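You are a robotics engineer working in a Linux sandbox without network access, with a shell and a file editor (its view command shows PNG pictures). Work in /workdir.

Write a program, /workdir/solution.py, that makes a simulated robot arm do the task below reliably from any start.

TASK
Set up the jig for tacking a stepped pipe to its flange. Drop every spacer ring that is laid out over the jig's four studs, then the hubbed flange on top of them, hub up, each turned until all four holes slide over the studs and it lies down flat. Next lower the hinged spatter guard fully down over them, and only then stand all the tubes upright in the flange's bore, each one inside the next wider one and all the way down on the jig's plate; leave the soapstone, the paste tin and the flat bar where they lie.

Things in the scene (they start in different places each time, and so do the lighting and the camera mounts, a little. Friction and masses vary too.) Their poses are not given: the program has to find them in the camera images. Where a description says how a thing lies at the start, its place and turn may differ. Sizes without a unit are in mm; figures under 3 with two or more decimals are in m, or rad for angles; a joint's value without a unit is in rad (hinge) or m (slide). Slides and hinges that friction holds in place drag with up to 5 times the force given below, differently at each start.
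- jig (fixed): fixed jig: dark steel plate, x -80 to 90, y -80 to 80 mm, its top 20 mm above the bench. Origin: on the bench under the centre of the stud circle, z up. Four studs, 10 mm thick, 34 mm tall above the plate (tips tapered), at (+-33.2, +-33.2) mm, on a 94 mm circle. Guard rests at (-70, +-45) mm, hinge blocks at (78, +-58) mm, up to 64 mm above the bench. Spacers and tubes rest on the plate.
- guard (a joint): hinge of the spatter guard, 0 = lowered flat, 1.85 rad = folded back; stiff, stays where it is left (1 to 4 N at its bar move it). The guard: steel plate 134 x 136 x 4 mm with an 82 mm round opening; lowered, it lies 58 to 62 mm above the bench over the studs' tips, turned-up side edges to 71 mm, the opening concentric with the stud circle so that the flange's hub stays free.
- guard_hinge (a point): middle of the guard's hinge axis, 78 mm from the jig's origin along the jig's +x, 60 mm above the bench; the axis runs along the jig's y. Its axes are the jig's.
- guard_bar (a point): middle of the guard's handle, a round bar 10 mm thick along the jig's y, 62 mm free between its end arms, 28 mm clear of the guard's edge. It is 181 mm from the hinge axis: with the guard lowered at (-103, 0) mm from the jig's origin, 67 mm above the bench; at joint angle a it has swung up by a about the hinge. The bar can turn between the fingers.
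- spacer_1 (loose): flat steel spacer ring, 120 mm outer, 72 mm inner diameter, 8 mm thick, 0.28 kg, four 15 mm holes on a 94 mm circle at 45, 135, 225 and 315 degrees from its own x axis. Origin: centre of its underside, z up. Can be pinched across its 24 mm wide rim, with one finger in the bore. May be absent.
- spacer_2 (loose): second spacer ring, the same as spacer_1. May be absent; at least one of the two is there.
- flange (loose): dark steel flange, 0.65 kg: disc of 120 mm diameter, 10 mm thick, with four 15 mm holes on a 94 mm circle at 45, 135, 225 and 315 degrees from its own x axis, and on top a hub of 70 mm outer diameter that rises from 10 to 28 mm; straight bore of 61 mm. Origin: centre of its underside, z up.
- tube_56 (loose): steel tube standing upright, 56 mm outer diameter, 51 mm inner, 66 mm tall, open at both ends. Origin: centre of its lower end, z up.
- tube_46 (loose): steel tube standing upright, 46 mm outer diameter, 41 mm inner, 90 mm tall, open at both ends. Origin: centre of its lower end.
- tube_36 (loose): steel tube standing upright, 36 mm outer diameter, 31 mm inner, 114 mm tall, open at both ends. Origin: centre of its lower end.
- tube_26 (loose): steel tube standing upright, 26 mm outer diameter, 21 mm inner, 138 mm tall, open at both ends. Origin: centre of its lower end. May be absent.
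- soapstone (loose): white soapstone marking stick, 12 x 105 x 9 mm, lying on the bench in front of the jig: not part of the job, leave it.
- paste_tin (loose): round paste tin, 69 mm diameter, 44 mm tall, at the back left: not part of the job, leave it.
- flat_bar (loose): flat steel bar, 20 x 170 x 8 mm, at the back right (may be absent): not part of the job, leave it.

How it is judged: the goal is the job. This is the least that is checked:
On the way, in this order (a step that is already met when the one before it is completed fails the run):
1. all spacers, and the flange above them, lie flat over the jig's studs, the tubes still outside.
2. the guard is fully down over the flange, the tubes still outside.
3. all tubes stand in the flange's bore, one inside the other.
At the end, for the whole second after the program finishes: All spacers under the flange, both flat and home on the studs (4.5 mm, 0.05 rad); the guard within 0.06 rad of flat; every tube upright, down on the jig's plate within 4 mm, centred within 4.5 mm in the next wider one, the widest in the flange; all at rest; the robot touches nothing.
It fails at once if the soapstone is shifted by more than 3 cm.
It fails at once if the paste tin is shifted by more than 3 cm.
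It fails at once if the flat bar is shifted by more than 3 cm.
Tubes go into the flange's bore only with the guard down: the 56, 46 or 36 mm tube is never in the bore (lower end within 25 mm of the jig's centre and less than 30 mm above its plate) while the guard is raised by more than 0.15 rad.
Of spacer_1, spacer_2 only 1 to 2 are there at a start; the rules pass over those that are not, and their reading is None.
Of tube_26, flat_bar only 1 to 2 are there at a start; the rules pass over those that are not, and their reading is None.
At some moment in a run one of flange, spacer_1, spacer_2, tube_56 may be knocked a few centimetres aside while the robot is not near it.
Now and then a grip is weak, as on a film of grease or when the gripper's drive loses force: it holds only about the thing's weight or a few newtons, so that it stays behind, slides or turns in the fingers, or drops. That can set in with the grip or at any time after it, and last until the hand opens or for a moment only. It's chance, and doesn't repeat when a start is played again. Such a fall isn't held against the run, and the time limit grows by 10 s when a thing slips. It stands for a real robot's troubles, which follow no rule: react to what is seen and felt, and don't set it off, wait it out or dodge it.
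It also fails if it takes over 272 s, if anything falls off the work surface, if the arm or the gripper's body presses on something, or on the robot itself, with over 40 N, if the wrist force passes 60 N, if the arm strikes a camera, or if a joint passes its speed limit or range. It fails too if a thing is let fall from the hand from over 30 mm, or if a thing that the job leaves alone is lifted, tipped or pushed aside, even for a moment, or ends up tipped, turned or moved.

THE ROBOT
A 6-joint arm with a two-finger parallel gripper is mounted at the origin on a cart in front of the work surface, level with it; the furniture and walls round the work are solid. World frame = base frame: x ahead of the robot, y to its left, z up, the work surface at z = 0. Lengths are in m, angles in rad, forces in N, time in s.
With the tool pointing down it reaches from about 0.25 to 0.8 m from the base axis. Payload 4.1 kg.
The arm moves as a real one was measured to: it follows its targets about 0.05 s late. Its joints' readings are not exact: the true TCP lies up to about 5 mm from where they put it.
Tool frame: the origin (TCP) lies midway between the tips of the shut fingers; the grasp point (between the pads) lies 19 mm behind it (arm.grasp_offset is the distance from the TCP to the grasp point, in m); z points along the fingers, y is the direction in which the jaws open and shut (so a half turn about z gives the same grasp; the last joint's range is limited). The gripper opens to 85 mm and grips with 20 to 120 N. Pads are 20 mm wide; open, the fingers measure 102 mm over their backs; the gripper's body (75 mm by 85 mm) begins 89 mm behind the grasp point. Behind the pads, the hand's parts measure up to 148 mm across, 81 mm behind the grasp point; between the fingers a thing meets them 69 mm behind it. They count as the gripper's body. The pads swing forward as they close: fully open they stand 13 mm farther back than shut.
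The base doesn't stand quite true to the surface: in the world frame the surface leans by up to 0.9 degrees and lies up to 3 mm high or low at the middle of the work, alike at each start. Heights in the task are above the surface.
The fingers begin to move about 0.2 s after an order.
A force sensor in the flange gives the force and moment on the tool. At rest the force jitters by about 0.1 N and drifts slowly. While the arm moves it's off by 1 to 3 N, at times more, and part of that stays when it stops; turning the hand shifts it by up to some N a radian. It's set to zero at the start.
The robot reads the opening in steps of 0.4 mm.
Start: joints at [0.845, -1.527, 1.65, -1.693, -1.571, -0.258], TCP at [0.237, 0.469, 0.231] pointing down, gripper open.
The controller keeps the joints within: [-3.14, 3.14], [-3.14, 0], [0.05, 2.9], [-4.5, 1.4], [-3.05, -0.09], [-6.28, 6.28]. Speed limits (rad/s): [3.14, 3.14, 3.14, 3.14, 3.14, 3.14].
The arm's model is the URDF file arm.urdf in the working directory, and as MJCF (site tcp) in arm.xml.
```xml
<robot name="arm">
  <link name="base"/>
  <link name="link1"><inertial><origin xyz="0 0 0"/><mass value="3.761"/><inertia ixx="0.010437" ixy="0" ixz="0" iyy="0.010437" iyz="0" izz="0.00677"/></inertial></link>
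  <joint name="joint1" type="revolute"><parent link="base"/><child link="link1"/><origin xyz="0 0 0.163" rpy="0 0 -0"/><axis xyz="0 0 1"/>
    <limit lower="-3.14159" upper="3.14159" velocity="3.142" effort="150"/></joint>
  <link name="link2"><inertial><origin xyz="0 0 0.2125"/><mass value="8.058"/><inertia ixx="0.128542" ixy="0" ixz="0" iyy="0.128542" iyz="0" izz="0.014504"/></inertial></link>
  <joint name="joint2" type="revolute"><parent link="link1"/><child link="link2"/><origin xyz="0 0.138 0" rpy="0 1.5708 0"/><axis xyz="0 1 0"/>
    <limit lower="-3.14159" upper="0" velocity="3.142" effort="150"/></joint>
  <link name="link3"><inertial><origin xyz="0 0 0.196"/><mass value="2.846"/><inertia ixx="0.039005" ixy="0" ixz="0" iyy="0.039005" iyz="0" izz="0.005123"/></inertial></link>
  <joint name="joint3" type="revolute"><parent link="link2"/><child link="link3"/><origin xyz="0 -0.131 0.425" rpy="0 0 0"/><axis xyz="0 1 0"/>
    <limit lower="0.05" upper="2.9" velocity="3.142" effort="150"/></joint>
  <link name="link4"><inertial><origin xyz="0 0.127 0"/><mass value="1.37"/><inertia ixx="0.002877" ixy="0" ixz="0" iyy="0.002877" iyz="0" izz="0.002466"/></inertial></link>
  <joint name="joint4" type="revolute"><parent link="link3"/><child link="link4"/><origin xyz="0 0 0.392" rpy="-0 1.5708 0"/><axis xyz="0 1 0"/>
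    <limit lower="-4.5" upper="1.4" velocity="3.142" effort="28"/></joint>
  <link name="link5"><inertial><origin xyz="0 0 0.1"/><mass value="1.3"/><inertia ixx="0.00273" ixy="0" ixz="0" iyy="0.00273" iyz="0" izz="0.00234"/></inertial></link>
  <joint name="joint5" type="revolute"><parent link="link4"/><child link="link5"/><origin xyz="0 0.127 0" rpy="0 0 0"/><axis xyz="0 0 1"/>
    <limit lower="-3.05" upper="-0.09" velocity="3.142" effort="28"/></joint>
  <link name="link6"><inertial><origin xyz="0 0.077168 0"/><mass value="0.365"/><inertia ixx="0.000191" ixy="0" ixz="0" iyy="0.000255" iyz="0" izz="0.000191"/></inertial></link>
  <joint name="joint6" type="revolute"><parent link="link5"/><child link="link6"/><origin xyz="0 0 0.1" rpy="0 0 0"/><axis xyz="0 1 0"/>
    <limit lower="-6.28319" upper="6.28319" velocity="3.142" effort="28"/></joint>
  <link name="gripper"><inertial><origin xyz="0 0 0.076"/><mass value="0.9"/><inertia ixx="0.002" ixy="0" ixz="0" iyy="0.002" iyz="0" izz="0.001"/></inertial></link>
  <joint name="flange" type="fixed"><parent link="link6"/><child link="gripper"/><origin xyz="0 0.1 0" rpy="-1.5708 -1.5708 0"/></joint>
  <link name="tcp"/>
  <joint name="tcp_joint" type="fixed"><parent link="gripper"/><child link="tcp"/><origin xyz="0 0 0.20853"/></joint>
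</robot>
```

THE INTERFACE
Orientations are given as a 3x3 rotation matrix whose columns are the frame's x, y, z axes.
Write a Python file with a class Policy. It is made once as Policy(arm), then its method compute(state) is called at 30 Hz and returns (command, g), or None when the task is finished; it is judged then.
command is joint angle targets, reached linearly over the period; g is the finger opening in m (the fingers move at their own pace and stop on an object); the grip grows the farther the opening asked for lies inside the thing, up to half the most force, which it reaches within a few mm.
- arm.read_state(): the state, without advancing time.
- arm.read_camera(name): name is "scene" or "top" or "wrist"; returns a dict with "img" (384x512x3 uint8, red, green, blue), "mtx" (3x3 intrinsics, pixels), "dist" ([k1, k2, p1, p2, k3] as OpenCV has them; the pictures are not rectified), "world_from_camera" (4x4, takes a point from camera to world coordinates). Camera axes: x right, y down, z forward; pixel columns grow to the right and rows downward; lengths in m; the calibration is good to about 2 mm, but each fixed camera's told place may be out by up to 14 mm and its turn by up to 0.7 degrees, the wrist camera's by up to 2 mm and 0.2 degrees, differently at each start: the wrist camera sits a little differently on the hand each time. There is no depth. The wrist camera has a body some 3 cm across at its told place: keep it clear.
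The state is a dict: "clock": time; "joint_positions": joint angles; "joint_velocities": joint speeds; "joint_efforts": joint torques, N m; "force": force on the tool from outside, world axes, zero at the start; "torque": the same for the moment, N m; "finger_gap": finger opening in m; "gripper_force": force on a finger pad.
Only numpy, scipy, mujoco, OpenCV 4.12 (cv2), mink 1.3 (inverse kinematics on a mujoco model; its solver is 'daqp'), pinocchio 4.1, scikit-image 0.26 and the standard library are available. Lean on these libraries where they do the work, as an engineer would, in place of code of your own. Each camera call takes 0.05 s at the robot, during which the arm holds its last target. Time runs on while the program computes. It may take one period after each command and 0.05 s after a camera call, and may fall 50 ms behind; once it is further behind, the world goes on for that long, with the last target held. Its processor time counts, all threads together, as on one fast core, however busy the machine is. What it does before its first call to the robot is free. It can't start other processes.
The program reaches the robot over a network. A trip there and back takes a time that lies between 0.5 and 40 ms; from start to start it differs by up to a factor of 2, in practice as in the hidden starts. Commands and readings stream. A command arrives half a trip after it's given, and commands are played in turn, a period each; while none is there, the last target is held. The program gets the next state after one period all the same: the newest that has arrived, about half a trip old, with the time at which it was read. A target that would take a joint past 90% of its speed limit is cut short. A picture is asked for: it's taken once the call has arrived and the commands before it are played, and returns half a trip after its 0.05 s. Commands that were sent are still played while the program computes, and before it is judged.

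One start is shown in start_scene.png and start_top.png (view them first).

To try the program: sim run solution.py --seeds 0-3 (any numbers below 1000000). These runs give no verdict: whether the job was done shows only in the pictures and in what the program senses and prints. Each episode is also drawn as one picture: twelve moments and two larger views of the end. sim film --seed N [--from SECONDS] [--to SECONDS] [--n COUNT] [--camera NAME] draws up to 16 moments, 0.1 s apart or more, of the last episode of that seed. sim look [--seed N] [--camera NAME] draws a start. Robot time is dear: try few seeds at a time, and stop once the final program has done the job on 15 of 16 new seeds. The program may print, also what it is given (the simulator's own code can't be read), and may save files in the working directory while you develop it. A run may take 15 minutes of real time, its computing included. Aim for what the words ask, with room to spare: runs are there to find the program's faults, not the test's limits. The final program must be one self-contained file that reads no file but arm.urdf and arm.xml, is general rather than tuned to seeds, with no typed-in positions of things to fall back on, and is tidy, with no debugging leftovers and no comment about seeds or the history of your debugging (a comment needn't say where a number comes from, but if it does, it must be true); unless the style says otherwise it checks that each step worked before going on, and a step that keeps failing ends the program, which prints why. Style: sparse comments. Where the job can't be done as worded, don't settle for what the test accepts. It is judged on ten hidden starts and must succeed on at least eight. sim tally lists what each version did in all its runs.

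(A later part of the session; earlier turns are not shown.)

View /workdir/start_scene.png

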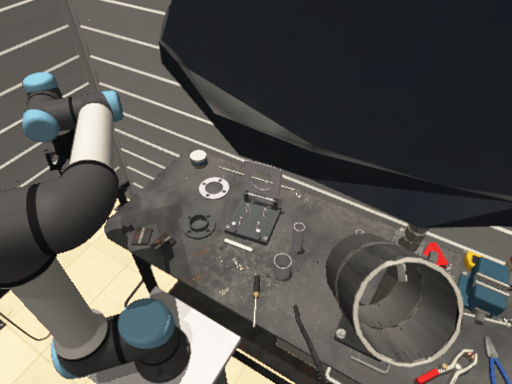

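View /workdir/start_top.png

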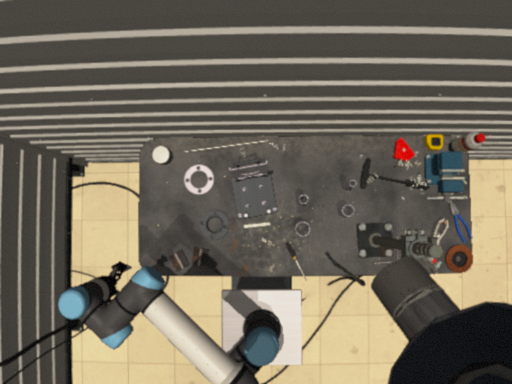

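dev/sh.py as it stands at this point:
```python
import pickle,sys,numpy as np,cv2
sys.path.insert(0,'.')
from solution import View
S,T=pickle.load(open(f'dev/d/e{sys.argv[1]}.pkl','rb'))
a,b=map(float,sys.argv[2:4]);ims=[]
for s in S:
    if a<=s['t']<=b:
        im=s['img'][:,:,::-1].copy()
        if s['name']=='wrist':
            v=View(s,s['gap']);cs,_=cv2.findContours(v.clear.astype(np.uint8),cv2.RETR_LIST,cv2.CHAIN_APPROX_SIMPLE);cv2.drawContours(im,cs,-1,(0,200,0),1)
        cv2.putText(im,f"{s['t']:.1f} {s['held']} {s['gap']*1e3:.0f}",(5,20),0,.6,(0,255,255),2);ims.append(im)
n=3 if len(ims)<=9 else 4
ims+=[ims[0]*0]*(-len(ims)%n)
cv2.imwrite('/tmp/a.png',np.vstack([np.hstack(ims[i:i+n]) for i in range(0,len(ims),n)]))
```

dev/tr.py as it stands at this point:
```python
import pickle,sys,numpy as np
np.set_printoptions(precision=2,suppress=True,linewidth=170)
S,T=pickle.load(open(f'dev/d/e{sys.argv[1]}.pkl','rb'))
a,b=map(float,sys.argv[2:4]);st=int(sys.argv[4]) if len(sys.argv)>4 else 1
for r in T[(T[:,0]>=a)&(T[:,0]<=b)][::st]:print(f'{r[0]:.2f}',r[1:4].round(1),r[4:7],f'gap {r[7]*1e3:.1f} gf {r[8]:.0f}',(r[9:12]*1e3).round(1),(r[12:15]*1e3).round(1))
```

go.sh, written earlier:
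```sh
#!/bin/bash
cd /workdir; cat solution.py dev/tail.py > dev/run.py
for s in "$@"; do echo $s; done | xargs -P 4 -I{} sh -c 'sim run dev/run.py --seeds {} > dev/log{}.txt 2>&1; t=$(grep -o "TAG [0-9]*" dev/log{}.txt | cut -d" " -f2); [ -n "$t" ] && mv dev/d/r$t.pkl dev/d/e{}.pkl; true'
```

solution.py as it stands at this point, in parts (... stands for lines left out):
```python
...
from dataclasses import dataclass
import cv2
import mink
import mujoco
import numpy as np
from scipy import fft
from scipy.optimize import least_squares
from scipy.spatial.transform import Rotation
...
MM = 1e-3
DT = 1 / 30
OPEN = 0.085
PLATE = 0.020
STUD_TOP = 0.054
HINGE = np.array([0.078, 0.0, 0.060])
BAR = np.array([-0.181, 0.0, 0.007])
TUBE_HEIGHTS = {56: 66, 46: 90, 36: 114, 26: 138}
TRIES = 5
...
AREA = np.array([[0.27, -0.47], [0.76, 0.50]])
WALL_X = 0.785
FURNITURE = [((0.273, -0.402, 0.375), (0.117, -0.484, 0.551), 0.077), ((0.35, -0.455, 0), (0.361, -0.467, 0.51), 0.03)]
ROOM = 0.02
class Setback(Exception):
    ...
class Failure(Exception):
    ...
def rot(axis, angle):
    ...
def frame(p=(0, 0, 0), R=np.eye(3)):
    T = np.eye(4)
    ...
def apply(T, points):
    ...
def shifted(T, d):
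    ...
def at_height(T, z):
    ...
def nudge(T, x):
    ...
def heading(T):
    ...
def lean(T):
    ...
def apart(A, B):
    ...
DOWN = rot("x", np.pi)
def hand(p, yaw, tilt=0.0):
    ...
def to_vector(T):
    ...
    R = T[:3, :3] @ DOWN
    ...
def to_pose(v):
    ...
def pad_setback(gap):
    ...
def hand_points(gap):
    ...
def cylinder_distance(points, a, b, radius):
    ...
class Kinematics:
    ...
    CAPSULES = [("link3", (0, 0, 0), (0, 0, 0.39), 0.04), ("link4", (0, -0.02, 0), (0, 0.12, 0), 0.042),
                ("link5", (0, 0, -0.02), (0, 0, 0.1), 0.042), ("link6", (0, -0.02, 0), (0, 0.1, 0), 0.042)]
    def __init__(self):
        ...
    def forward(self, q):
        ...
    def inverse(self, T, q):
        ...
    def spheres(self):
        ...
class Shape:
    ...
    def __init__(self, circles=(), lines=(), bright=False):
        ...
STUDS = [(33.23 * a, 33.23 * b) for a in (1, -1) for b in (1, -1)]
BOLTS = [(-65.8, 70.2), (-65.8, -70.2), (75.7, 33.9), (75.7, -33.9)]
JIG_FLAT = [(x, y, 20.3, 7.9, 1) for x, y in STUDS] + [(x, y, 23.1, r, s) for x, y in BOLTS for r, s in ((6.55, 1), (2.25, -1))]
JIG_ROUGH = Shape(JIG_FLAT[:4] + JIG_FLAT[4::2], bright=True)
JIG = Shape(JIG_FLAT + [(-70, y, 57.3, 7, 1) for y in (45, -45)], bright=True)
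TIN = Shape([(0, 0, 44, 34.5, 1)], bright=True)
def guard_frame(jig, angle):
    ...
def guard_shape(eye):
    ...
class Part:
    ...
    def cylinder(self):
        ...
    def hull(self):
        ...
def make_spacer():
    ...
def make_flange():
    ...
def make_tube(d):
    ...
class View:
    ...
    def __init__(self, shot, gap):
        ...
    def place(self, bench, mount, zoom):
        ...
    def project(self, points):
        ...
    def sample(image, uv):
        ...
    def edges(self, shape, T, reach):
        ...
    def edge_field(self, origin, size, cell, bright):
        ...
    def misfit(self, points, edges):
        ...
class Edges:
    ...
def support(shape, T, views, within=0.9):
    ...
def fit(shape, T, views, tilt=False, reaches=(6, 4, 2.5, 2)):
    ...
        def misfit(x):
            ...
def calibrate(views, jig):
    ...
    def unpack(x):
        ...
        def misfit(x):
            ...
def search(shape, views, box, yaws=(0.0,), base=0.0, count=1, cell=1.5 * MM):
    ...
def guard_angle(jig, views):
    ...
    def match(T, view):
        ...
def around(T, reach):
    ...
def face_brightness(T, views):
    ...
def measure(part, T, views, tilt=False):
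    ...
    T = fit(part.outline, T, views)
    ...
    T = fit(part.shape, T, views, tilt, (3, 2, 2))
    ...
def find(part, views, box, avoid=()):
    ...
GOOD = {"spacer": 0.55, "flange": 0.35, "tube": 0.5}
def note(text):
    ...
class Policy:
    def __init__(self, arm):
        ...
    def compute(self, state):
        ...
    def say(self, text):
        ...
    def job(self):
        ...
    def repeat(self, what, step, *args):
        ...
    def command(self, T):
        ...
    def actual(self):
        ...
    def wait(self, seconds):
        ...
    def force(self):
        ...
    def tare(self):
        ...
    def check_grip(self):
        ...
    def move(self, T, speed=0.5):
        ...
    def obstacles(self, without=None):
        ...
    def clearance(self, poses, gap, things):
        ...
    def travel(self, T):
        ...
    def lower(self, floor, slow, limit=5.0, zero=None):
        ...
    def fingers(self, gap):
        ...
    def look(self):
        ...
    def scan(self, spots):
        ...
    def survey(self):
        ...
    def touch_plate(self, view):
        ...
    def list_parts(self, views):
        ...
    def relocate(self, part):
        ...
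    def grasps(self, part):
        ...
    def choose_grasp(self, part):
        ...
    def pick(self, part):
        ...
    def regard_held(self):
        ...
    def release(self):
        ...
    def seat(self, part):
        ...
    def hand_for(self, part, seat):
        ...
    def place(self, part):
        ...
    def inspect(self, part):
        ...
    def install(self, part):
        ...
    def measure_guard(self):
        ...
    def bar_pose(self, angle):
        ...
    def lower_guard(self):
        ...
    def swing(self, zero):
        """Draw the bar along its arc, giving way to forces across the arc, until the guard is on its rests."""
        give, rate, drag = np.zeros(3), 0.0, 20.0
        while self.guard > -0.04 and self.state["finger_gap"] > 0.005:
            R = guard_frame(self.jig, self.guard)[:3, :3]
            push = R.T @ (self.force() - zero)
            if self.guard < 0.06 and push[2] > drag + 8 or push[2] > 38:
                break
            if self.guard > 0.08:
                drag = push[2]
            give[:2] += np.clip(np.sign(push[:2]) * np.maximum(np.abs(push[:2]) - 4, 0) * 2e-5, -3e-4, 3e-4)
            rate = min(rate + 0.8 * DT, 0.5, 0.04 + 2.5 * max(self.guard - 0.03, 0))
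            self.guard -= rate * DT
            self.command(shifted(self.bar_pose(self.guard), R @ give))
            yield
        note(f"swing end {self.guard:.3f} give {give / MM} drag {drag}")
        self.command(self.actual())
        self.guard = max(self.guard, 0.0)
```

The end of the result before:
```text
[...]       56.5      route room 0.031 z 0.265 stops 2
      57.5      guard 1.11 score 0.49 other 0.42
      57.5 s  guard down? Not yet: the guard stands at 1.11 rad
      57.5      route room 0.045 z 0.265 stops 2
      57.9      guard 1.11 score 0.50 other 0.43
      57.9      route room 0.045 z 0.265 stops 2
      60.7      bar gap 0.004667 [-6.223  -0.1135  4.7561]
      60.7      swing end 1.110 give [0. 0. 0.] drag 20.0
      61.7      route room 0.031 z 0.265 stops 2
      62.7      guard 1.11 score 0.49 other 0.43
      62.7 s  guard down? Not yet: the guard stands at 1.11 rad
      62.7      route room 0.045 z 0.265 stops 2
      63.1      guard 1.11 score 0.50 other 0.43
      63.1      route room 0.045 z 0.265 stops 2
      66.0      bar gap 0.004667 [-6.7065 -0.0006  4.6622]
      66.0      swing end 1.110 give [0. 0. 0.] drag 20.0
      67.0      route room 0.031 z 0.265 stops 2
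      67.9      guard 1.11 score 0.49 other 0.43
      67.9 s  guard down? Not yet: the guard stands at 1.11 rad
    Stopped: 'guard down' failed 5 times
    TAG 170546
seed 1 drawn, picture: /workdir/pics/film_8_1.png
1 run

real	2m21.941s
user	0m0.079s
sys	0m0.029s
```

```bash
cd /workdir; sed -i 's/self.state\["finger_gap"\] > 0.005:/self.state["finger_gap"] > 0.002:/' solution.py; python dev/sh.py 1 21 53; time dev/go.sh 2; cat dev/log2.txt
```

View /tmp/a.png

```text
seed 2: ran (79.43 s, 5.12 s of it while the program computed)
  peaks (forces smoothed over 0.04 s; joint_speed as a share of its limit): {'wrist_N': 21.11, 'joint_speed': 0.61}
  printed:
       7.1      jig [ 0.5444 -0.0069  0.0031] -0.1583638481460931 match 0.7740986943244934
      12.9      cal [ 0.5453 -0.0067  0.0013] [ 0.0111 -0.0109  0.9999] mount [ 0.3365 -0.574  -0.0814] zoom 1.0036584214210036 support 0.883787430058971
      14.5      touch 1.85
      15.0      find spacer [ 0.4479  0.2175 -0.0006] match 0.99 support 0.96 face 2.16
      15.0      find flange [ 0.4547  0.3783 -0.0014] match 0.82 support 0.82 face 1.12
      15.0      find flange [0.7007 0.3654 0.0056] match 0.52 support 0.33 face 0.99
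      15.0      find flange [ 0.5447 -0.3577  0.0041] match 0.38 support 0.29 face 1.02
      15.0      find tube_56 [ 0.5469 -0.3451 -0.0003] match 0.88 support 0.82 face 1.00
      15.0      find tube_46 [ 0.5562 -0.2059  0.001 ] match 0.87 support 0.76 face 0.97
      15.0      find tube_36 [ 0.4352 -0.1949  0.0001] match 0.86 support 0.81 face 0.98
      15.0      find tube_36 [0.3253 0.309  0.0198] match 0.38 support 0.25 face 0.98
      15.0      find tube_26 [ 0.4297 -0.325   0.0003] match 0.75 support 0.78 face 1.01
      15.0      find tube_26 [ 0.3399  0.066  -0.0128] match 0.36 support 0.16 face 1.00
      15.0      find tube_26 [ 0.4078 -0.3764  0.033 ] match 0.36 support 0.24 face 0.98
      15.0 s  found spacer, flange, tube_56, tube_46, tube_36, tube_26
      15.0      guard 1.74 score 0.44 other 0.36
      15.0      grasp room 0.030 tilt 0.00 yaw 2.55
      15.0      route room 0.045 z 0.100 stops 2
      19.6      find spacer [ 0.4475  0.2175 -0.0018] match 0.99 support 0.98 face 2.05
      21.3      bench touch -0.0019301201396538462 expected -0.0029915926408566693
      21.9      gap 0.019745 force 56.97317693964578 [-1.4751  2.562   7.2294]
      22.3      held d [ 0.11  0.39 -2.33] rot [ 0.0051 -0.0082 -0.0042] support 0.97
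      22.3      route room 0.013 z 0.081 stops 2
      23.9      held d [-0.15  0.25  0.21] rot [ 0.0023  0.0074 -0.0014] support 0.95
      26.6      touch -1.1566139696974966 rim 34.0 at (0, 0) drift [0. 0.]
      27.4      route room 0.050 z 0.100 stops 2
      28.4      inspect d [-0.17  0.75 -0.91] lean 0.007 support 0.87
      28.4 s  spacer on the studs
      28.4      grasp room 0.177 tilt 0.00 yaw 2.77
      28.4      route room 0.046 z 0.100 stops 2
      30.4      find flange [ 0.4547  0.3781 -0.0029] match 0.80 support 0.81 face 1.04
      32.5      gap 0.064979 force 84.48857614515853 [-2.2034  2.8381 15.8301]
      32.9      held d [-0.06 -0.27 -1.47] rot [-0.0019 -0.0045 -0.0011] support 0.71
      32.9      route room 0.013 z 0.084 stops 2
      35.1      held d [-0.32  0.42  0.47] rot [0.0063 0.0098 0.004 ] support 0.73
      37.7      touch -1.5930774190967625 rim 26.0 at (0, 0) drift [0. 0.]
      38.5      route room 0.057 z 0.101 stops 2
      39.2      inspect d [-0.18  0.3  -1.2 ] lean 0.006 support 0.60
      39.2 s  flange on the studs
      39.2      route room 0.055 z 0.277 stops 2
      41.7      guard 1.74 score 0.58 other 0.50
      41.7      route room 0.045 z 0.277 stops 2
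      44.6      bar gap 0.004667 [0.9768 0.0791 2.8305]
      49.1      swing end 0.020 give [-3.6581  0.      0.    ] drag 7.3456561494218215
      50.1      route room 0.080 z 0.160 stops 2
      51.4      guard -0.01 score 0.87 other 0.59
      51.4 s  guard down
      51.4      grasp room 0.033 tilt 0.17 yaw 1.26
      51.4      route room 0.042 z 0.160 stops 2
      53.9      find tube_56 [ 0.5475 -0.3464 -0.0013] match 0.95 support 0.92 face 1.03
      55.9      gap 0.052055 force 62.75862704962492 [0.4776 0.6232 8.7361]
      56.3      held d [-0.16 -0.23 -0.96] rot [-0.  0. -0.] support 0.97
      56.3      route room 0.027 z 0.163 stops 2
      59.0      held d [-0.01 -0.02 -0.04] rot [-0.  0. -0.] support 0.90
      61.7      touch -2.0653819567898744 rim 34.8 at (0, 0) drift [0. 0.]
      62.5      route room 0.065 z 0.131 stops 2
      63.6      inspect d [ 0.11  1.42 -3.2 ] lean 0.000 support 0.99
      63.6 s  tube_56 in the bore
      63.6      grasp room 0.044 tilt 0.00 yaw 1.13
      63.6      route room 0.048 z 0.131 stops 2
      64.8      find tube_46 [ 0.5564 -0.2071 -0.0026] match 0.89 support 0.99 face 0.97
      66.8      gap 0.042003 force 61.32532894145697 [0.085  0.1108 7.7182]
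      67.2      held d [-0.08  0.05 -0.51] rot [-0.  0. -0.] support 0.92
      67.2      route room 0.014 z 0.167 stops 2
      68.8      held d [0.05 0.2  0.27] rot [ 0. -0.  0.] support 0.92
      70.0      touch 61.29826122544038 rim 62.8 at (0, 0) drift [0. 0.]
      71.0      touch 62.813241309153526 rim 62.8 at (np.float64(0.002), np.float64(0.0)) drift [2. 0.]
      72.0      touch 62.52806333649835 rim 62.8 at (np.float64(0.0010000000000000002), np.float64(0.0017320508075688772)) drift [1.     1.7321]
      73.0      touch 62.22359938834426 rim 62.8 at (np.float64(-0.0009999999999999996), np.float64(0.0017320508075688774)) drift [-1.      1.7321]
      76.2      touch -2.7114049422001103 rim 62.8 at (np.float64(-0.002), np.float64(2.4492935982947063e-19)) drift [-2.  0.]
      77.0      route room 0.077 z 0.155 stops 2
      78.0      inspect d [-0.15  2.62 19.2 ] lean 0.000 support 0.59
    Stopped: the tube_46 is not home
    TAG 172082
seed 2 drawn, picture: /workdir/pics/film_9_2.png
1 run

real	2m52.180s
user	0m0.047s
sys	0m0.041s
```

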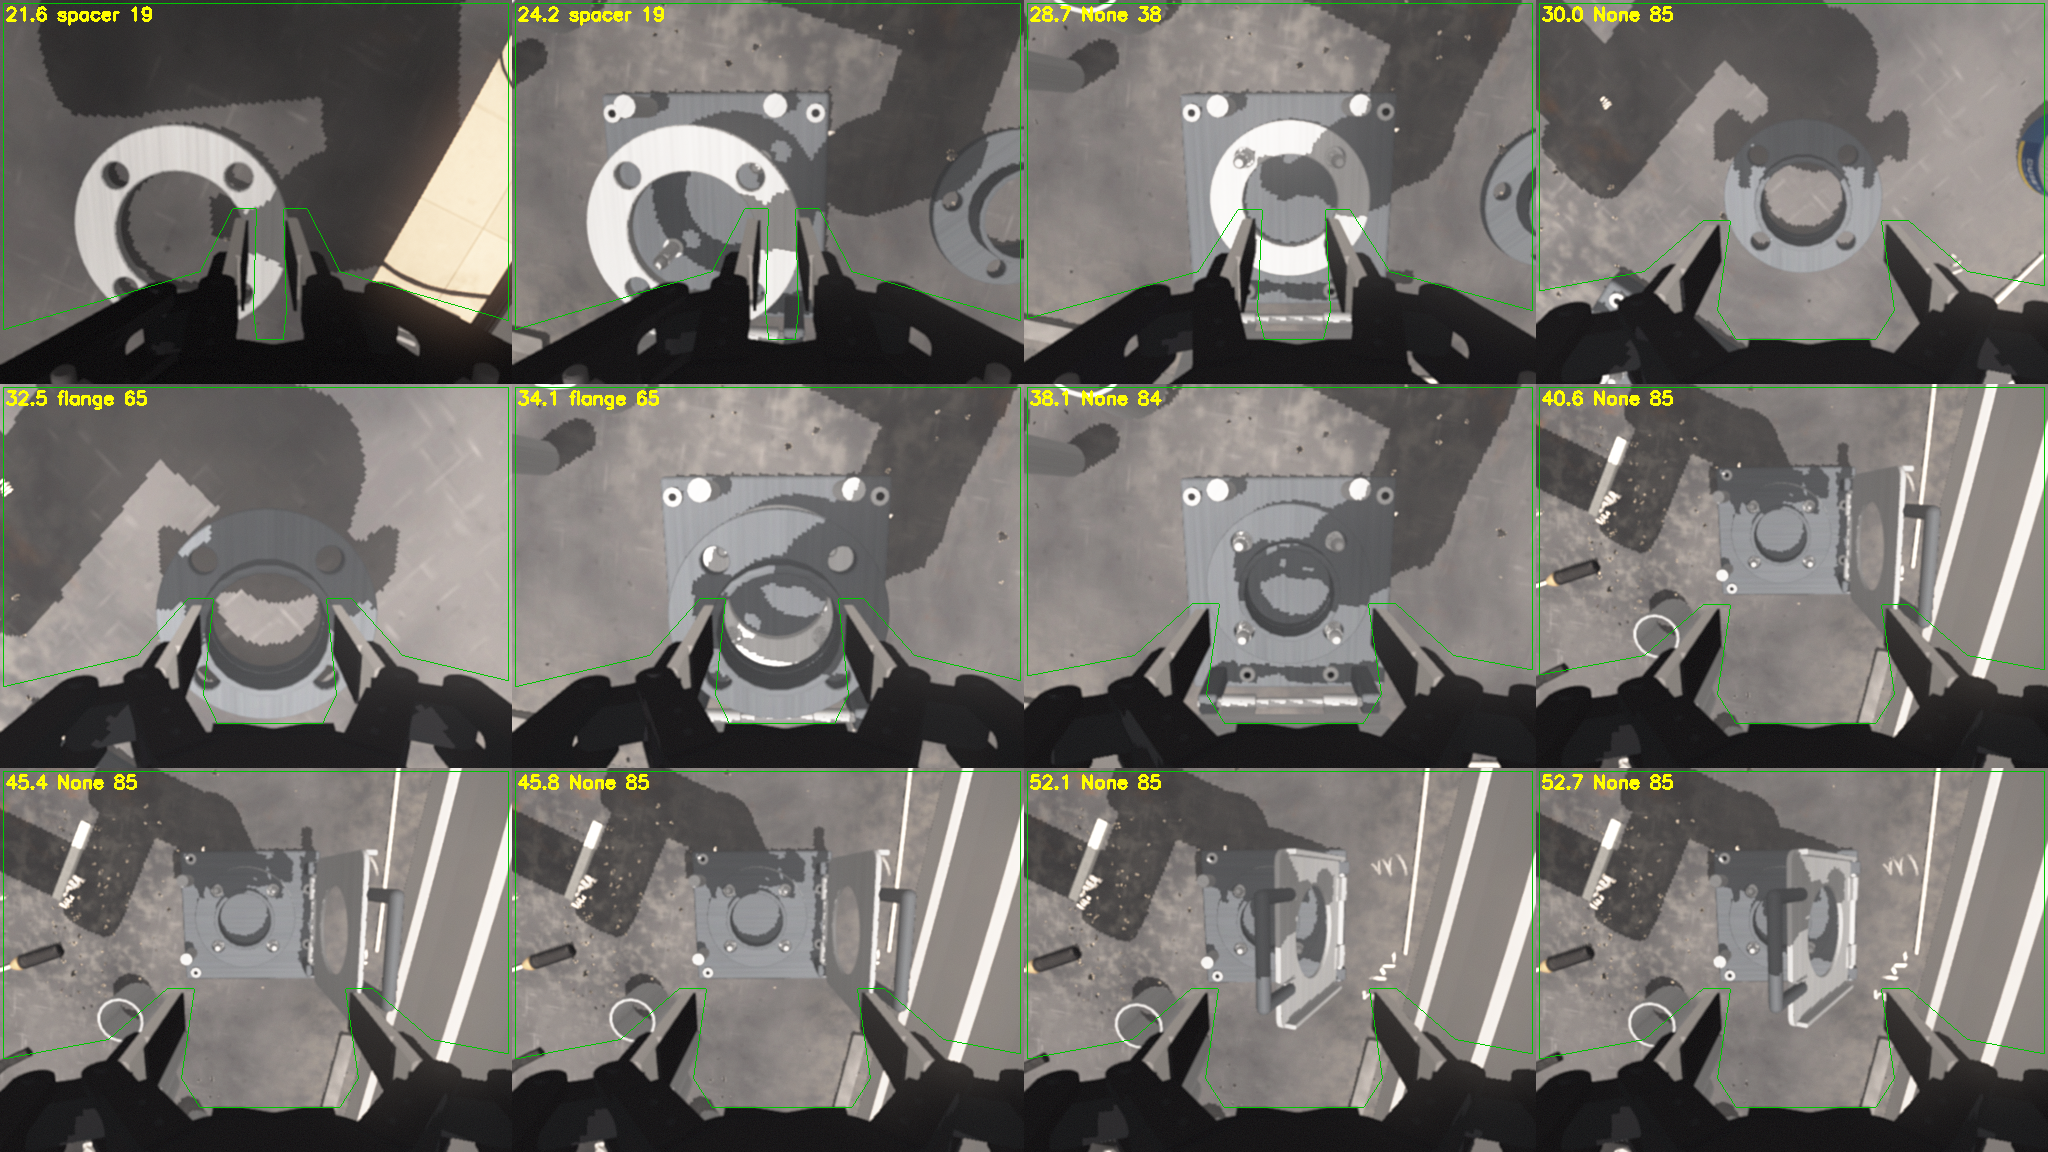

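```bash
cd /workdir; python dev/sh.py 2 51 80;  python dev/tr.py 2 60.4 62.5 2; echo; python dev/tr.py 2 69.7 70.3;echo;  python dev/tr.py 2 73.8 77 3; echo; python dev/tr.py 2 44.5 49.6 4
```

View /tmp/a.png

```text
60.40 [ 0.3  0.1 -1.6] [ 0.35 -0.14  0.  ] gap 52.1 gf 63 [544.5  -8.3  93.9] [544.3  -8.2  95. ]
60.47 [ 0.1  0.2 -1.4] [ 0.35 -0.14 -0.  ] gap 52.1 gf 63 [544.5  -8.3  92.4] [544.3  -8.2  94.1]
60.53 [-0.3  0.4 -1.8] [ 0.35 -0.14 -0.  ] gap 52.1 gf 63 [544.5  -8.3  90.2] [544.4  -8.2  92.9]
60.60 [ 0.9  0.3 -1.7] [ 0.35 -0.13  0.  ] gap 52.1 gf 63 [544.5  -8.3  87.1] [544.4  -8.2  91. ]
60.67 [-0.2  0.5 -1.8] [ 0.35 -0.12  0.  ] gap 52.1 gf 63 [544.5  -8.3  83.1] [544.4  -8.2  88.3]
60.73 [ 0.3  0.4 -2.2] [ 0.35 -0.13  0.01] gap 52.1 gf 63 [544.5  -8.3  79.1] [544.4  -8.3  84.7]
60.80 [ 0.3 -0.  -2. ] [ 0.35 -0.13 -0.  ] gap 52.1 gf 63 [544.5  -8.3  75.1] [544.3  -8.2  80.6]
60.87 [-0.1 -0.  -1.8] [ 0.35 -0.15 -0.  ] gap 52.1 gf 63 [544.5  -8.3  71.9] [544.3  -8.2  76.6]
60.93 [-0.1  0.3 -1.7] [ 0.36 -0.15  0.  ] gap 52.1 gf 63 [544.5  -8.3  69.8] [544.3  -8.2  72.9]
61.00 [-0.4  0.5 -2.7] [ 0.34 -0.14  0.01] gap 52.1 gf 63 [544.5  -8.3  68.5] [544.3  -8.2  70.3]
61.07 [-0.4 -0.1 -2.5] [ 0.34 -0.14 -0.01] gap 52.1 gf 63 [544.5  -8.3  67.6] [544.2  -8.2  68.7]
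61.13 [-0.  -0.3 -2.4] [ 0.35 -0.14 -0.01] gap 52.1 gf 63 [544.5  -8.3  67. ] [544.3  -8.2  67.7]
61.20 [ 0.3 -0.1 -2. ] [ 0.35 -0.14 -0.  ] gap 52.1 gf 63 [544.5  -8.3  66.3] [544.3  -8.2  67. ]
61.27 [ 0.6  0.2 -2.2] [ 0.35 -0.14 -0.  ] gap 52.1 gf 63 [544.5  -8.3  65.6] [544.3  -8.2  66.4]
61.33 [ 0.7  0.1 -2. ] [ 0.35 -0.13 -0.01] gap 52.1 gf 63 [544.5  -8.3  65. ] [544.3  -8.2  65.7]
61.40 [ 0.   0.  -2.1] [ 0.35 -0.14  0.  ] gap 52.1 gf 63 [544.5  -8.3  64.3] [544.3  -8.2  65. ]
61.47 [ 0.3  0.1 -1.8] [ 0.35 -0.14  0.01] gap 52.1 gf 63 [544.5  -8.3  63.6] [544.3  -8.2  64.4]
61.53 [ 0.   0.  -1.9] [ 0.35 -0.15 -0.01] gap 52.1 gf 63 [544.5  -8.3  63. ] [544.3  -8.2  63.7]
61.60 [-0.1  0.1 -1.9] [ 0.35 -0.14 -0.01] gap 52.1 gf 63 [544.5  -8.3  62.3] [544.3  -8.2  63. ]
61.67 [-1.   0.7  5.9] [ 0.12  0.35 -0.07] gap 52.1 gf 64 [544.5  -8.3  62.9] [544.5  -8.3  62.6]
61.73 [ 0.2 -0.  -2.2] [ 0.36 -0.13 -0.01] gap 52.1 gf 63 [544.5  -8.3  62.9] [544.4  -8.3  62.8]
61.80 [-0.2  0.3 -1.8] [ 0.33 -0.16 -0.  ] gap 52.1 gf 63 [544.5  -8.3  62.9] [544.4  -8.2  62.8]
61.87 [-0.   0.2 -1.5] [ 0.33 -0.15 -0.01] gap 52.1 gf 63 [544.5  -8.3  62.9] [544.4  -8.2  62.8]
61.93 [-0.1  0.3 -0.1] [ 0.26 -0.1  -0.  ] gap 58.2 gf 0 [544.5  -8.3  62.9] [544.3  -8.3  62.7]
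62.00 [0.1 0.3 0.2] [ 0.25 -0.1   0.  ] gap 67.9 gf 0 [544.5  -8.3  62.9] [544.4  -8.3  62.9]
62.07 [0.2 0.2 0. ] [ 0.26 -0.1  -0.  ] gap 70.0 gf 0 [544.5  -8.3  62.9] [544.5  -8.3  62.9]
62.13 [-0.2  0.2  0.2] [ 0.25 -0.11 -0.  ] gap 70.0 gf 0 [544.5  -8.3  62.9] [544.5  -8.3  62.9]
62.20 [0.1 0.6 0.1] [ 0.26 -0.11  0.  ] gap 70.0 gf 0 [544.5  -8.3  64.5] [544.4  -8.3  62.9]
62.27 [ 0.3  0.4 -1. ] [ 0.26 -0.12  0.01] gap 70.0 gf 0 [544.5  -8.3  71.9] [544.3  -8.3  63.5]
62.33 [ 0.3 -0.  -2.5] [ 0.3 -0.1  0. ] gap 70.0 gf 0 [544.5  -8.3  83.4] [544.   -8.3  68. ]
62.40 [ 0.5  0.3 -1.5] [ 0.28 -0.09  0.01] gap 70.0 gf 0 [544.5  -8.3  93.4] [544.1  -8.3  77.9]
62.47 [ 0.3  0.2 -0.1] [ 0.23 -0.07  0.  ] gap 70.0 gf 0 [544.5  -8.3  97.7] [544.5  -8.3  89.3]

69.70 [-0.5  0.1 -2.1] [-0.03 -0.02 -0.  ] gap 42.0 gf 61 [545.1  -5.3 152.1] [545.   -5.2 152.8]
69.73 [-0.5  0.  -0.6] [-0.03 -0.    0.01] gap 42.0 gf 61 [545.1  -5.3 151.7] [545.   -5.3 152.5]
69.77 [-0.6 -0.3  0.9] [-0.03  0.05 -0.  ] gap 42.0 gf 61 [545.1  -5.3 151.4] [545.   -5.3 152.2]
69.80 [-0.7 -0.4  2.3] [-0.03  0.12 -0.01] gap 42.0 gf 61 [545.1  -5.3 151.1] [545.1  -5.3 152. ]
69.83 [-0.8 -0.1  1. ] [ 0.14  0.21 -0.01] gap 42.0 gf 61 [545.1  -5.3 150.7] [545.2  -5.3 151.8]
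69.87 [-0.8 -0.4  1.2] [-0.01  0.21 -0.01] gap 42.0 gf 61 [545.1  -5.3 150.4] [545.1  -5.3 151.4]
69.90 [-0.8 -0.2  2.9] [ 0.07  0.04 -0.02] gap 42.0 gf 62 [545.1  -5.3 150.1] [545.1  -5.3 151.1]
69.93 [-0.7 -0.3  4.6] [ 0.13  0.01 -0.01] gap 42.0 gf 62 [545.1  -5.3 151.1] [545.2  -5.3 150.9]
69.97 [-0.7 -0.2  3.4] [ 0.07 -0.    0.01] gap 42.0 gf 62 [545.1  -5.3 151.4] [545.3  -5.3 150.6]
70.00 [-1.  -1.7 -3.5] [-0.35  0.24 -0.  ] gap 42.0 gf 61 [545.1  -5.3 152.8] [545.   -5.2 150.5]
70.03 [-0.3 -0.5 -2.3] [-0.05  0.02  0.  ] gap 42.0 gf 61 [545.1  -5.3 154.7] [544.9  -5.3 150.8]
70.07 [-0.3 -0.9 -3.6] [-0.04  0.   -0.01] gap 42.0 gf 61 [545.1  -5.3 156.1] [544.8  -5.2 151.5]
70.10 [-0.6 -0.1 -3.5] [-0.    0.01 -0.  ] gap 42.0 gf 61 [545.1  -5.3 156.4] [544.8  -5.2 152.8]
70.13 [-0.2  0.2 -2.3] [-0.    0.01  0.  ] gap 42.0 gf 61 [545.3  -5.3 156.4] [544.9  -5.2 154.4]
70.17 [-0.4  0.3 -1.2] [-0.01 -0.02  0.  ] gap 42.0 gf 61 [546.1  -5.3 156.4] [545.   -5.3 155.7]
70.20 [-0.8  0.2 -1.7] [-0.02  0.01  0.01] gap 42.0 gf 61 [546.9  -5.3 156.4] [545.2  -5.3 156.3]
70.23 [-0.6  0.2 -2.4] [-0.01  0.06  0.01] gap 42.0 gf 61 [547.1  -5.3 156.4] [545.5  -5.2 156.4]
70.27 [ 0.   0.3 -2.5] [-0.01 -0.02  0.  ] gap 42.0 gf 61 [547.1  -5.3 156.4] [546.1  -5.2 156.3]
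70.30 [ 0.3  0.  -2.6] [-0.02 -0.09  0.  ] gap 42.0 gf 61 [547.1  -5.3 156.4] [546.7  -5.2 156.3]

73.80 [ 0.1  0.1 -2.6] [-0.03 -0.02  0.01] gap 42.0 gf 61 [543.1  -5.3 152.7] [543.   -5.2 153.4]
73.90 [ 0.  -0.1 -2.1] [-0.02 -0.02 -0.  ] gap 42.0 gf 61 [543.1  -5.3 151.7] [543.   -5.2 152.5]
74.00 [ 0.2 -0.1 -1.7] [-0.03 -0.02  0.  ] gap 42.0 gf 61 [543.1  -5.3 150.7] [543.   -5.2 151.5]
74.10 [ 0.1 -0.1 -1.6] [-0.03 -0.03 -0.  ] gap 42.0 gf 61 [543.1  -5.3 149.7] [543.   -5.2 150.5]
74.20 [ 0.   0.3 -1.9] [-0.03 -0.03 -0.  ] gap 42.0 gf 61 [543.1  -5.3 148.7] [543.   -5.2 149.5]
74.30 [-0.2  0.4 -1.9] [-0.03 -0.02 -0.  ] gap 42.0 gf 61 [543.1  -5.3 147.7] [543.   -5.2 148.5]
74.40 [ 0.5  0.  -1.8] [-0.02 -0.02 -0.  ] gap 42.0 gf 61 [543.1  -5.3 146. ] [543.   -5.2 147.4]
74.50 [-0.4  0.1 -1.9] [-0.02 -0.02 -0.01] gap 42.0 gf 61 [543.1  -5.3 143. ] [543.   -5.2 145.6]
74.60 [ 0.1  0.  -2.1] [-0.01 -0.01 -0.  ] gap 42.0 gf 61 [543.1  -5.3 137.9] [543.   -5.2 142.6]
74.70 [-0.  -0.1 -2.3] [-0.02 -0.01 -0.01] gap 42.0 gf 61 [543.1  -5.3 131.9] [543.   -5.3 137.4]
74.80 [ 0.5  0.4 -2.7] [-0.02 -0.02 -0.  ] gap 42.0 gf 61 [543.1  -5.3 125.9] [543.   -5.2 131.4]
74.90 [-0.4 -0.  -2.3] [-0.02 -0.02  0.  ] gap 42.0 gf 61 [543.1  -5.3 119.9] [543.   -5.2 125.4]
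75.00 [-0.5 -0.4 -1.8] [-0.02 -0.03 -0.01] gap 42.0 gf 61 [543.1  -5.3 113.9] [543.   -5.2 119.3]
75.10 [ 0.   0.3 -1.5] [-0.02 -0.02  0.  ] gap 42.0 gf 61 [543.1  -5.3 107.9] [543.   -5.2 113.3]
75.20 [ 0.4 -0.1 -2.4] [-0.02 -0.01  0.01] gap 42.0 gf 61 [543.1  -5.3 101.9] [543.   -5.2 107.3]
75.30 [-0.1  0.1 -2.2] [-0.03 -0.02  0.  ] gap 42.0 gf 61 [543.1  -5.3  96.7] [543.   -5.2 101.3]
75.40 [ 0.  -0.2 -2.9] [-0.02 -0.02 -0.  ] gap 42.0 gf 61 [543.1  -5.3  93.8] [542.9  -5.2  96.2]
75.50 [-0.5 -0.4 -2.7] [-0.02 -0.02 -0.01] gap 42.0 gf 61 [543.1  -5.3  92.4] [542.9  -5.2  93.5]
75.60 [-0.7  0.4 -2.2] [-0.02 -0.02 -0.  ] gap 42.0 gf 61 [543.1  -5.3  91.4] [542.9  -5.2  92.1]
75.70 [-0.3 -0.  -2.2] [-0.02 -0.02 -0.01] gap 42.0 gf 61 [543.1  -5.3  90.4] [542.9  -5.2  91.1]
75.80 [-0.6 -0.4 -2. ] [-0.02 -0.02 -0.01] gap 42.0 gf 61 [543.1  -5.3  89.4] [542.9  -5.2  90.1]
75.90 [ 0.  -0.6 -1.8] [-0.02 -0.03 -0.01] gap 42.0 gf 61 [543.1  -5.3  88.4] [542.9  -5.2  89.1]
76.00 [-0.2 -0.7 -1.6] [-0.02 -0.03 -0.01] gap 42.0 gf 61 [543.1  -5.3  87.4] [543.   -5.2  88.2]
76.10 [ 0.1 -0.3 -1.8] [-0.02 -0.03 -0.01] gap 42.0 gf 61 [543.1  -5.3  86.4] [542.9  -5.2  87.1]
76.20 [-0.2  0.1  0.7] [-0.04  0.02  0.01] gap 42.0 gf 61 [543.1  -5.3  87.1] [543.2  -5.3  86.9]
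76.30 [ 0.1 -0.1 -1. ] [-0.05 -0.09 -0.  ] gap 42.0 gf 61 [543.1  -5.3  87.1] [543.   -5.3  87. ]
76.40 [ 0.1 -0.1 -1.4] [-0.01  0.02 -0.  ] gap 43.4 gf 38 [543.1  -5.3  87.1] [543.   -5.3  87. ]
76.50 [-0.2 -0.3  0.5] [-0.02 -0.02 -0.  ] gap 57.8 gf 0 [543.1  -5.3  87.1] [543.1  -5.3  87. ]
76.60 [ 0.1 -0.4  0.2] [-0.02 -0.02 -0.  ] gap 60.0 gf 0 [543.1  -5.3  87.1] [543.1  -5.3  87.1]
76.70 [ 0.2 -0.1  0.2] [-0.01 -0.02 -0.  ] gap 60.0 gf 0 [543.1  -5.3  88.6] [543.1  -5.3  87.1]
76.80 [-0.1 -0.2 -1.9] [-0.02 -0.02  0.  ] gap 60.0 gf 0 [543.1  -5.3 101.6] [542.8  -5.2  89.1]
76.90 [-0.3 -0.3 -1.5] [-0.01 -0.   -0.01] gap 60.0 gf 0 [543.1  -5.3 117.6] [542.8  -5.2 102.1]
77.00 [ 0.1 -0.4  0.9] [-0. -0. -0.] gap 60.0 gf 0 [543.1  -5.3 122.1] [543.4  -5.3 117.9]

44.50 [0.9 0.4 3.8] [-0.02 -0.13  0.07] gap 4.7 gf 63 [662.7 -25.8 225.8] [663.  -25.9 226.3]
44.63 [2.8 0.3 2.6] [-0.07 -0.53  0.07] gap 4.7 gf 63 [661.8 -25.7 226. ] [662.9 -25.9 226.3]
44.77 [ 6.7 -0.8  1.1] [-0.31 -1.52  0.04] gap 4.7 gf 63 [658.3 -25.1 226.6] [661.5 -25.7 226.6]
44.90 [ 6.6 -1.1  0.3] [-0.37 -1.73  0.03] gap 4.7 gf 63 [652.4 -24.2 227.7] [657.4 -25.1 227.3]
45.03 [ 7.6 -1.1 -0.7] [-0.45 -2.03  0.03] gap 4.7 gf 63 [643.9 -22.8 228.7] [650.8 -24.  228.4]
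45.17 [ 8.9 -1.1 -0.9] [-0.51 -2.41  0.01] gap 4.7 gf 63 [632.8 -21.  229.5] [641.6 -22.5 229.5]
45.30 [ 9.2 -1.1  0.5] [-0.62 -2.76  0.  ] gap 4.7 gf 62 [620.9 -19.  229.6] [630.2 -20.7 230.3]
45.43 [ 8.  -1.5  1.7] [-0.59 -2.55 -0.  ] gap 4.7 gf 62 [609.  -17.1 228.9] [618.3 -18.8 230.4]
45.57 [ 9.2 -2.1  4.6] [-0.69 -2.89 -0.02] gap 4.7 gf 62 [597.2 -15.2 227.3] [606.5 -16.9 229.7]
45.70 [ 8.2 -1.7  5.5] [-0.68 -2.77 -0.03] gap 4.7 gf 62 [585.5 -13.3 225. ] [594.9 -15.  228.2]
45.83 [ 4.4 -1.1 11.1] [-0.68 -2.51 -0.03] gap 4.7 gf 62 [573.9 -11.4 222. ] [583.3 -13.1 225.9]
45.97 [ 6.7 -2.   9.7] [-0.74 -2.65 -0.05] gap 4.7 gf 61 [562.6  -9.5 218.3] [571.8 -11.3 222.9]
46.10 [ 3.2 -0.6 13.9] [-0.72 -2.25 -0.04] gap 4.7 gf 61 [551.4  -7.7 214. ] [560.6  -9.5 219.2]
46.23 [ 3.1 -1.6 12.1] [-0.73 -2.05 -0.07] gap 4.7 gf 61 [540.5  -6.  209. ] [549.4  -7.7 214.6]
46.37 [ 1.3 -1.3 14.6] [-0.71 -1.68 -0.07] gap 4.7 gf 61 [529.9  -4.2 203.2] [538.6  -5.9 209.3]
46.50 [ 2.  -1.5 11.9] [-0.74 -1.57 -0.09] gap 4.7 gf 60 [519.7  -2.6 196.7] [528.   -4.2 203.2]
46.63 [ 0.  -2.1 13.8] [-0.72 -1.26 -0.1 ] gap 4.7 gf 60 [510.   -1.  189.4] [518.   -2.6 196.4]
46.77 [-0.5 -1.4 11.8] [-0.77 -1.17 -0.11] gap 4.7 gf 60 [500.7   0.5 181.6] [508.3  -1.  188.9]
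46.90 [-0.3 -2.1 12.3] [-0.75 -0.88 -0.12] gap 4.7 gf 60 [492.1   1.9 173. ] [499.1   0.4 180.7]
47.03 [-1.2 -1.4 11.8] [-0.75 -0.61 -0.14] gap 4.7 gf 60 [484.    3.2 163.9] [490.6   1.8 171.9]
47.17 [-1.9 -1.4 10. ] [-0.81 -0.73 -0.16] gap 4.7 gf 59 [476.5   4.4 154.1] [482.6   3.1 162.5]
47.30 [-1.6 -1.6 10.8] [-0.82 -0.54 -0.16] gap 4.7 gf 60 [469.8   5.5 143.9] [475.4   4.3 152.5]
47.43 [-1.7 -2.  10.5] [-0.85 -0.49 -0.17] gap 4.7 gf 60 [463.8   6.5 133.2] [468.8   5.3 142.1]
47.57 [-1.6 -1.8 10. ] [-0.9  -0.54 -0.19] gap 4.7 gf 59 [458.5   7.4 122.1] [462.9   6.3 131.2]
47.70 [-1.7 -1.6  9.7] [-0.91 -0.52 -0.19] gap 4.7 gf 59 [454.    8.1 110.7] [457.9   7.1 119.9]
47.83 [-1.4 -2.6  9.7] [-0.9  -0.42 -0.19] gap 4.3 gf 60 [450.3   8.7  98.9] [453.6   7.8 108.3]
47.97 [-0.8 -2.3  8.3] [-0.92 -0.43 -0.19] gap 4.3 gf 59 [447.5   9.2  87.5] [450.2   8.3  96.5]
48.10 [ 1.8 -3.   7.5] [-1.05 -1.13 -0.2 ] gap 4.3 gf 59 [445.9   9.4  78.9] [447.7   8.7  85.7]
48.23 [ 0.7 -2.7  7.3] [-0.99 -0.95 -0.19] gap 4.3 gf 60 [445.    9.6  72.8] [446.5   8.9  78. ]
48.37 [ 2.6 -2.5  7.6] [-1.06 -1.43 -0.2 ] gap 4.3 gf 60 [444.5   9.7  68.5] [445.8   9.   72.5]
48.50 [ 3.4 -2.9  7.9] [-1.11 -1.63 -0.21] gap 4.3 gf 60 [444.2   9.7  65.5] [445.4   9.1  68.7]
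48.63 [ 3.2 -2.6  7.3] [-1.1 -1.7 -0.2] gap 4.3 gf 60 [444.    9.7  63.3] [445.2   9.1  66. ]
48.77 [ 3.5 -2.6  7.5] [-1.1  -1.74 -0.19] gap 4.3 gf 60 [443.9   9.7  61.8] [445.1   9.1  64.1]
48.90 [ 3.4 -2.4  7.7] [-1.11 -1.78 -0.19] gap 4.3 gf 60 [443.8   9.8  60.7] [445.    9.2  62.7]
49.03 [ 3.2 -2.5  7.9] [-1.11 -1.75 -0.19] gap 4.3 gf 60 [443.7   9.8  59.7] [444.9   9.2  61.7]
49.17 [-8.3  0.3 25.2] [-0.58  0.24 -0.13] gap 4.3 gf 61 [445.    9.1  61.1] [445.1   9.1  61. ]
49.30 [-2.8  0.3  3.9] [-0.19  0.44 -0.01] gap 4.3 gf 60 [445.    9.1  61.1] [445.2   9.   61.4]
49.43 [-0.   0.5  0.3] [0.08 0.5  0.01] gap 15.1 gf 0 [445.    9.1  61.1] [445.    9.1  61.1]
49.57 [0.4 0.1 0.7] [0.06 0.49 0.  ] gap 29.8 gf 0 [445.    9.1  61.1] [445.    9.1  61.1]
```

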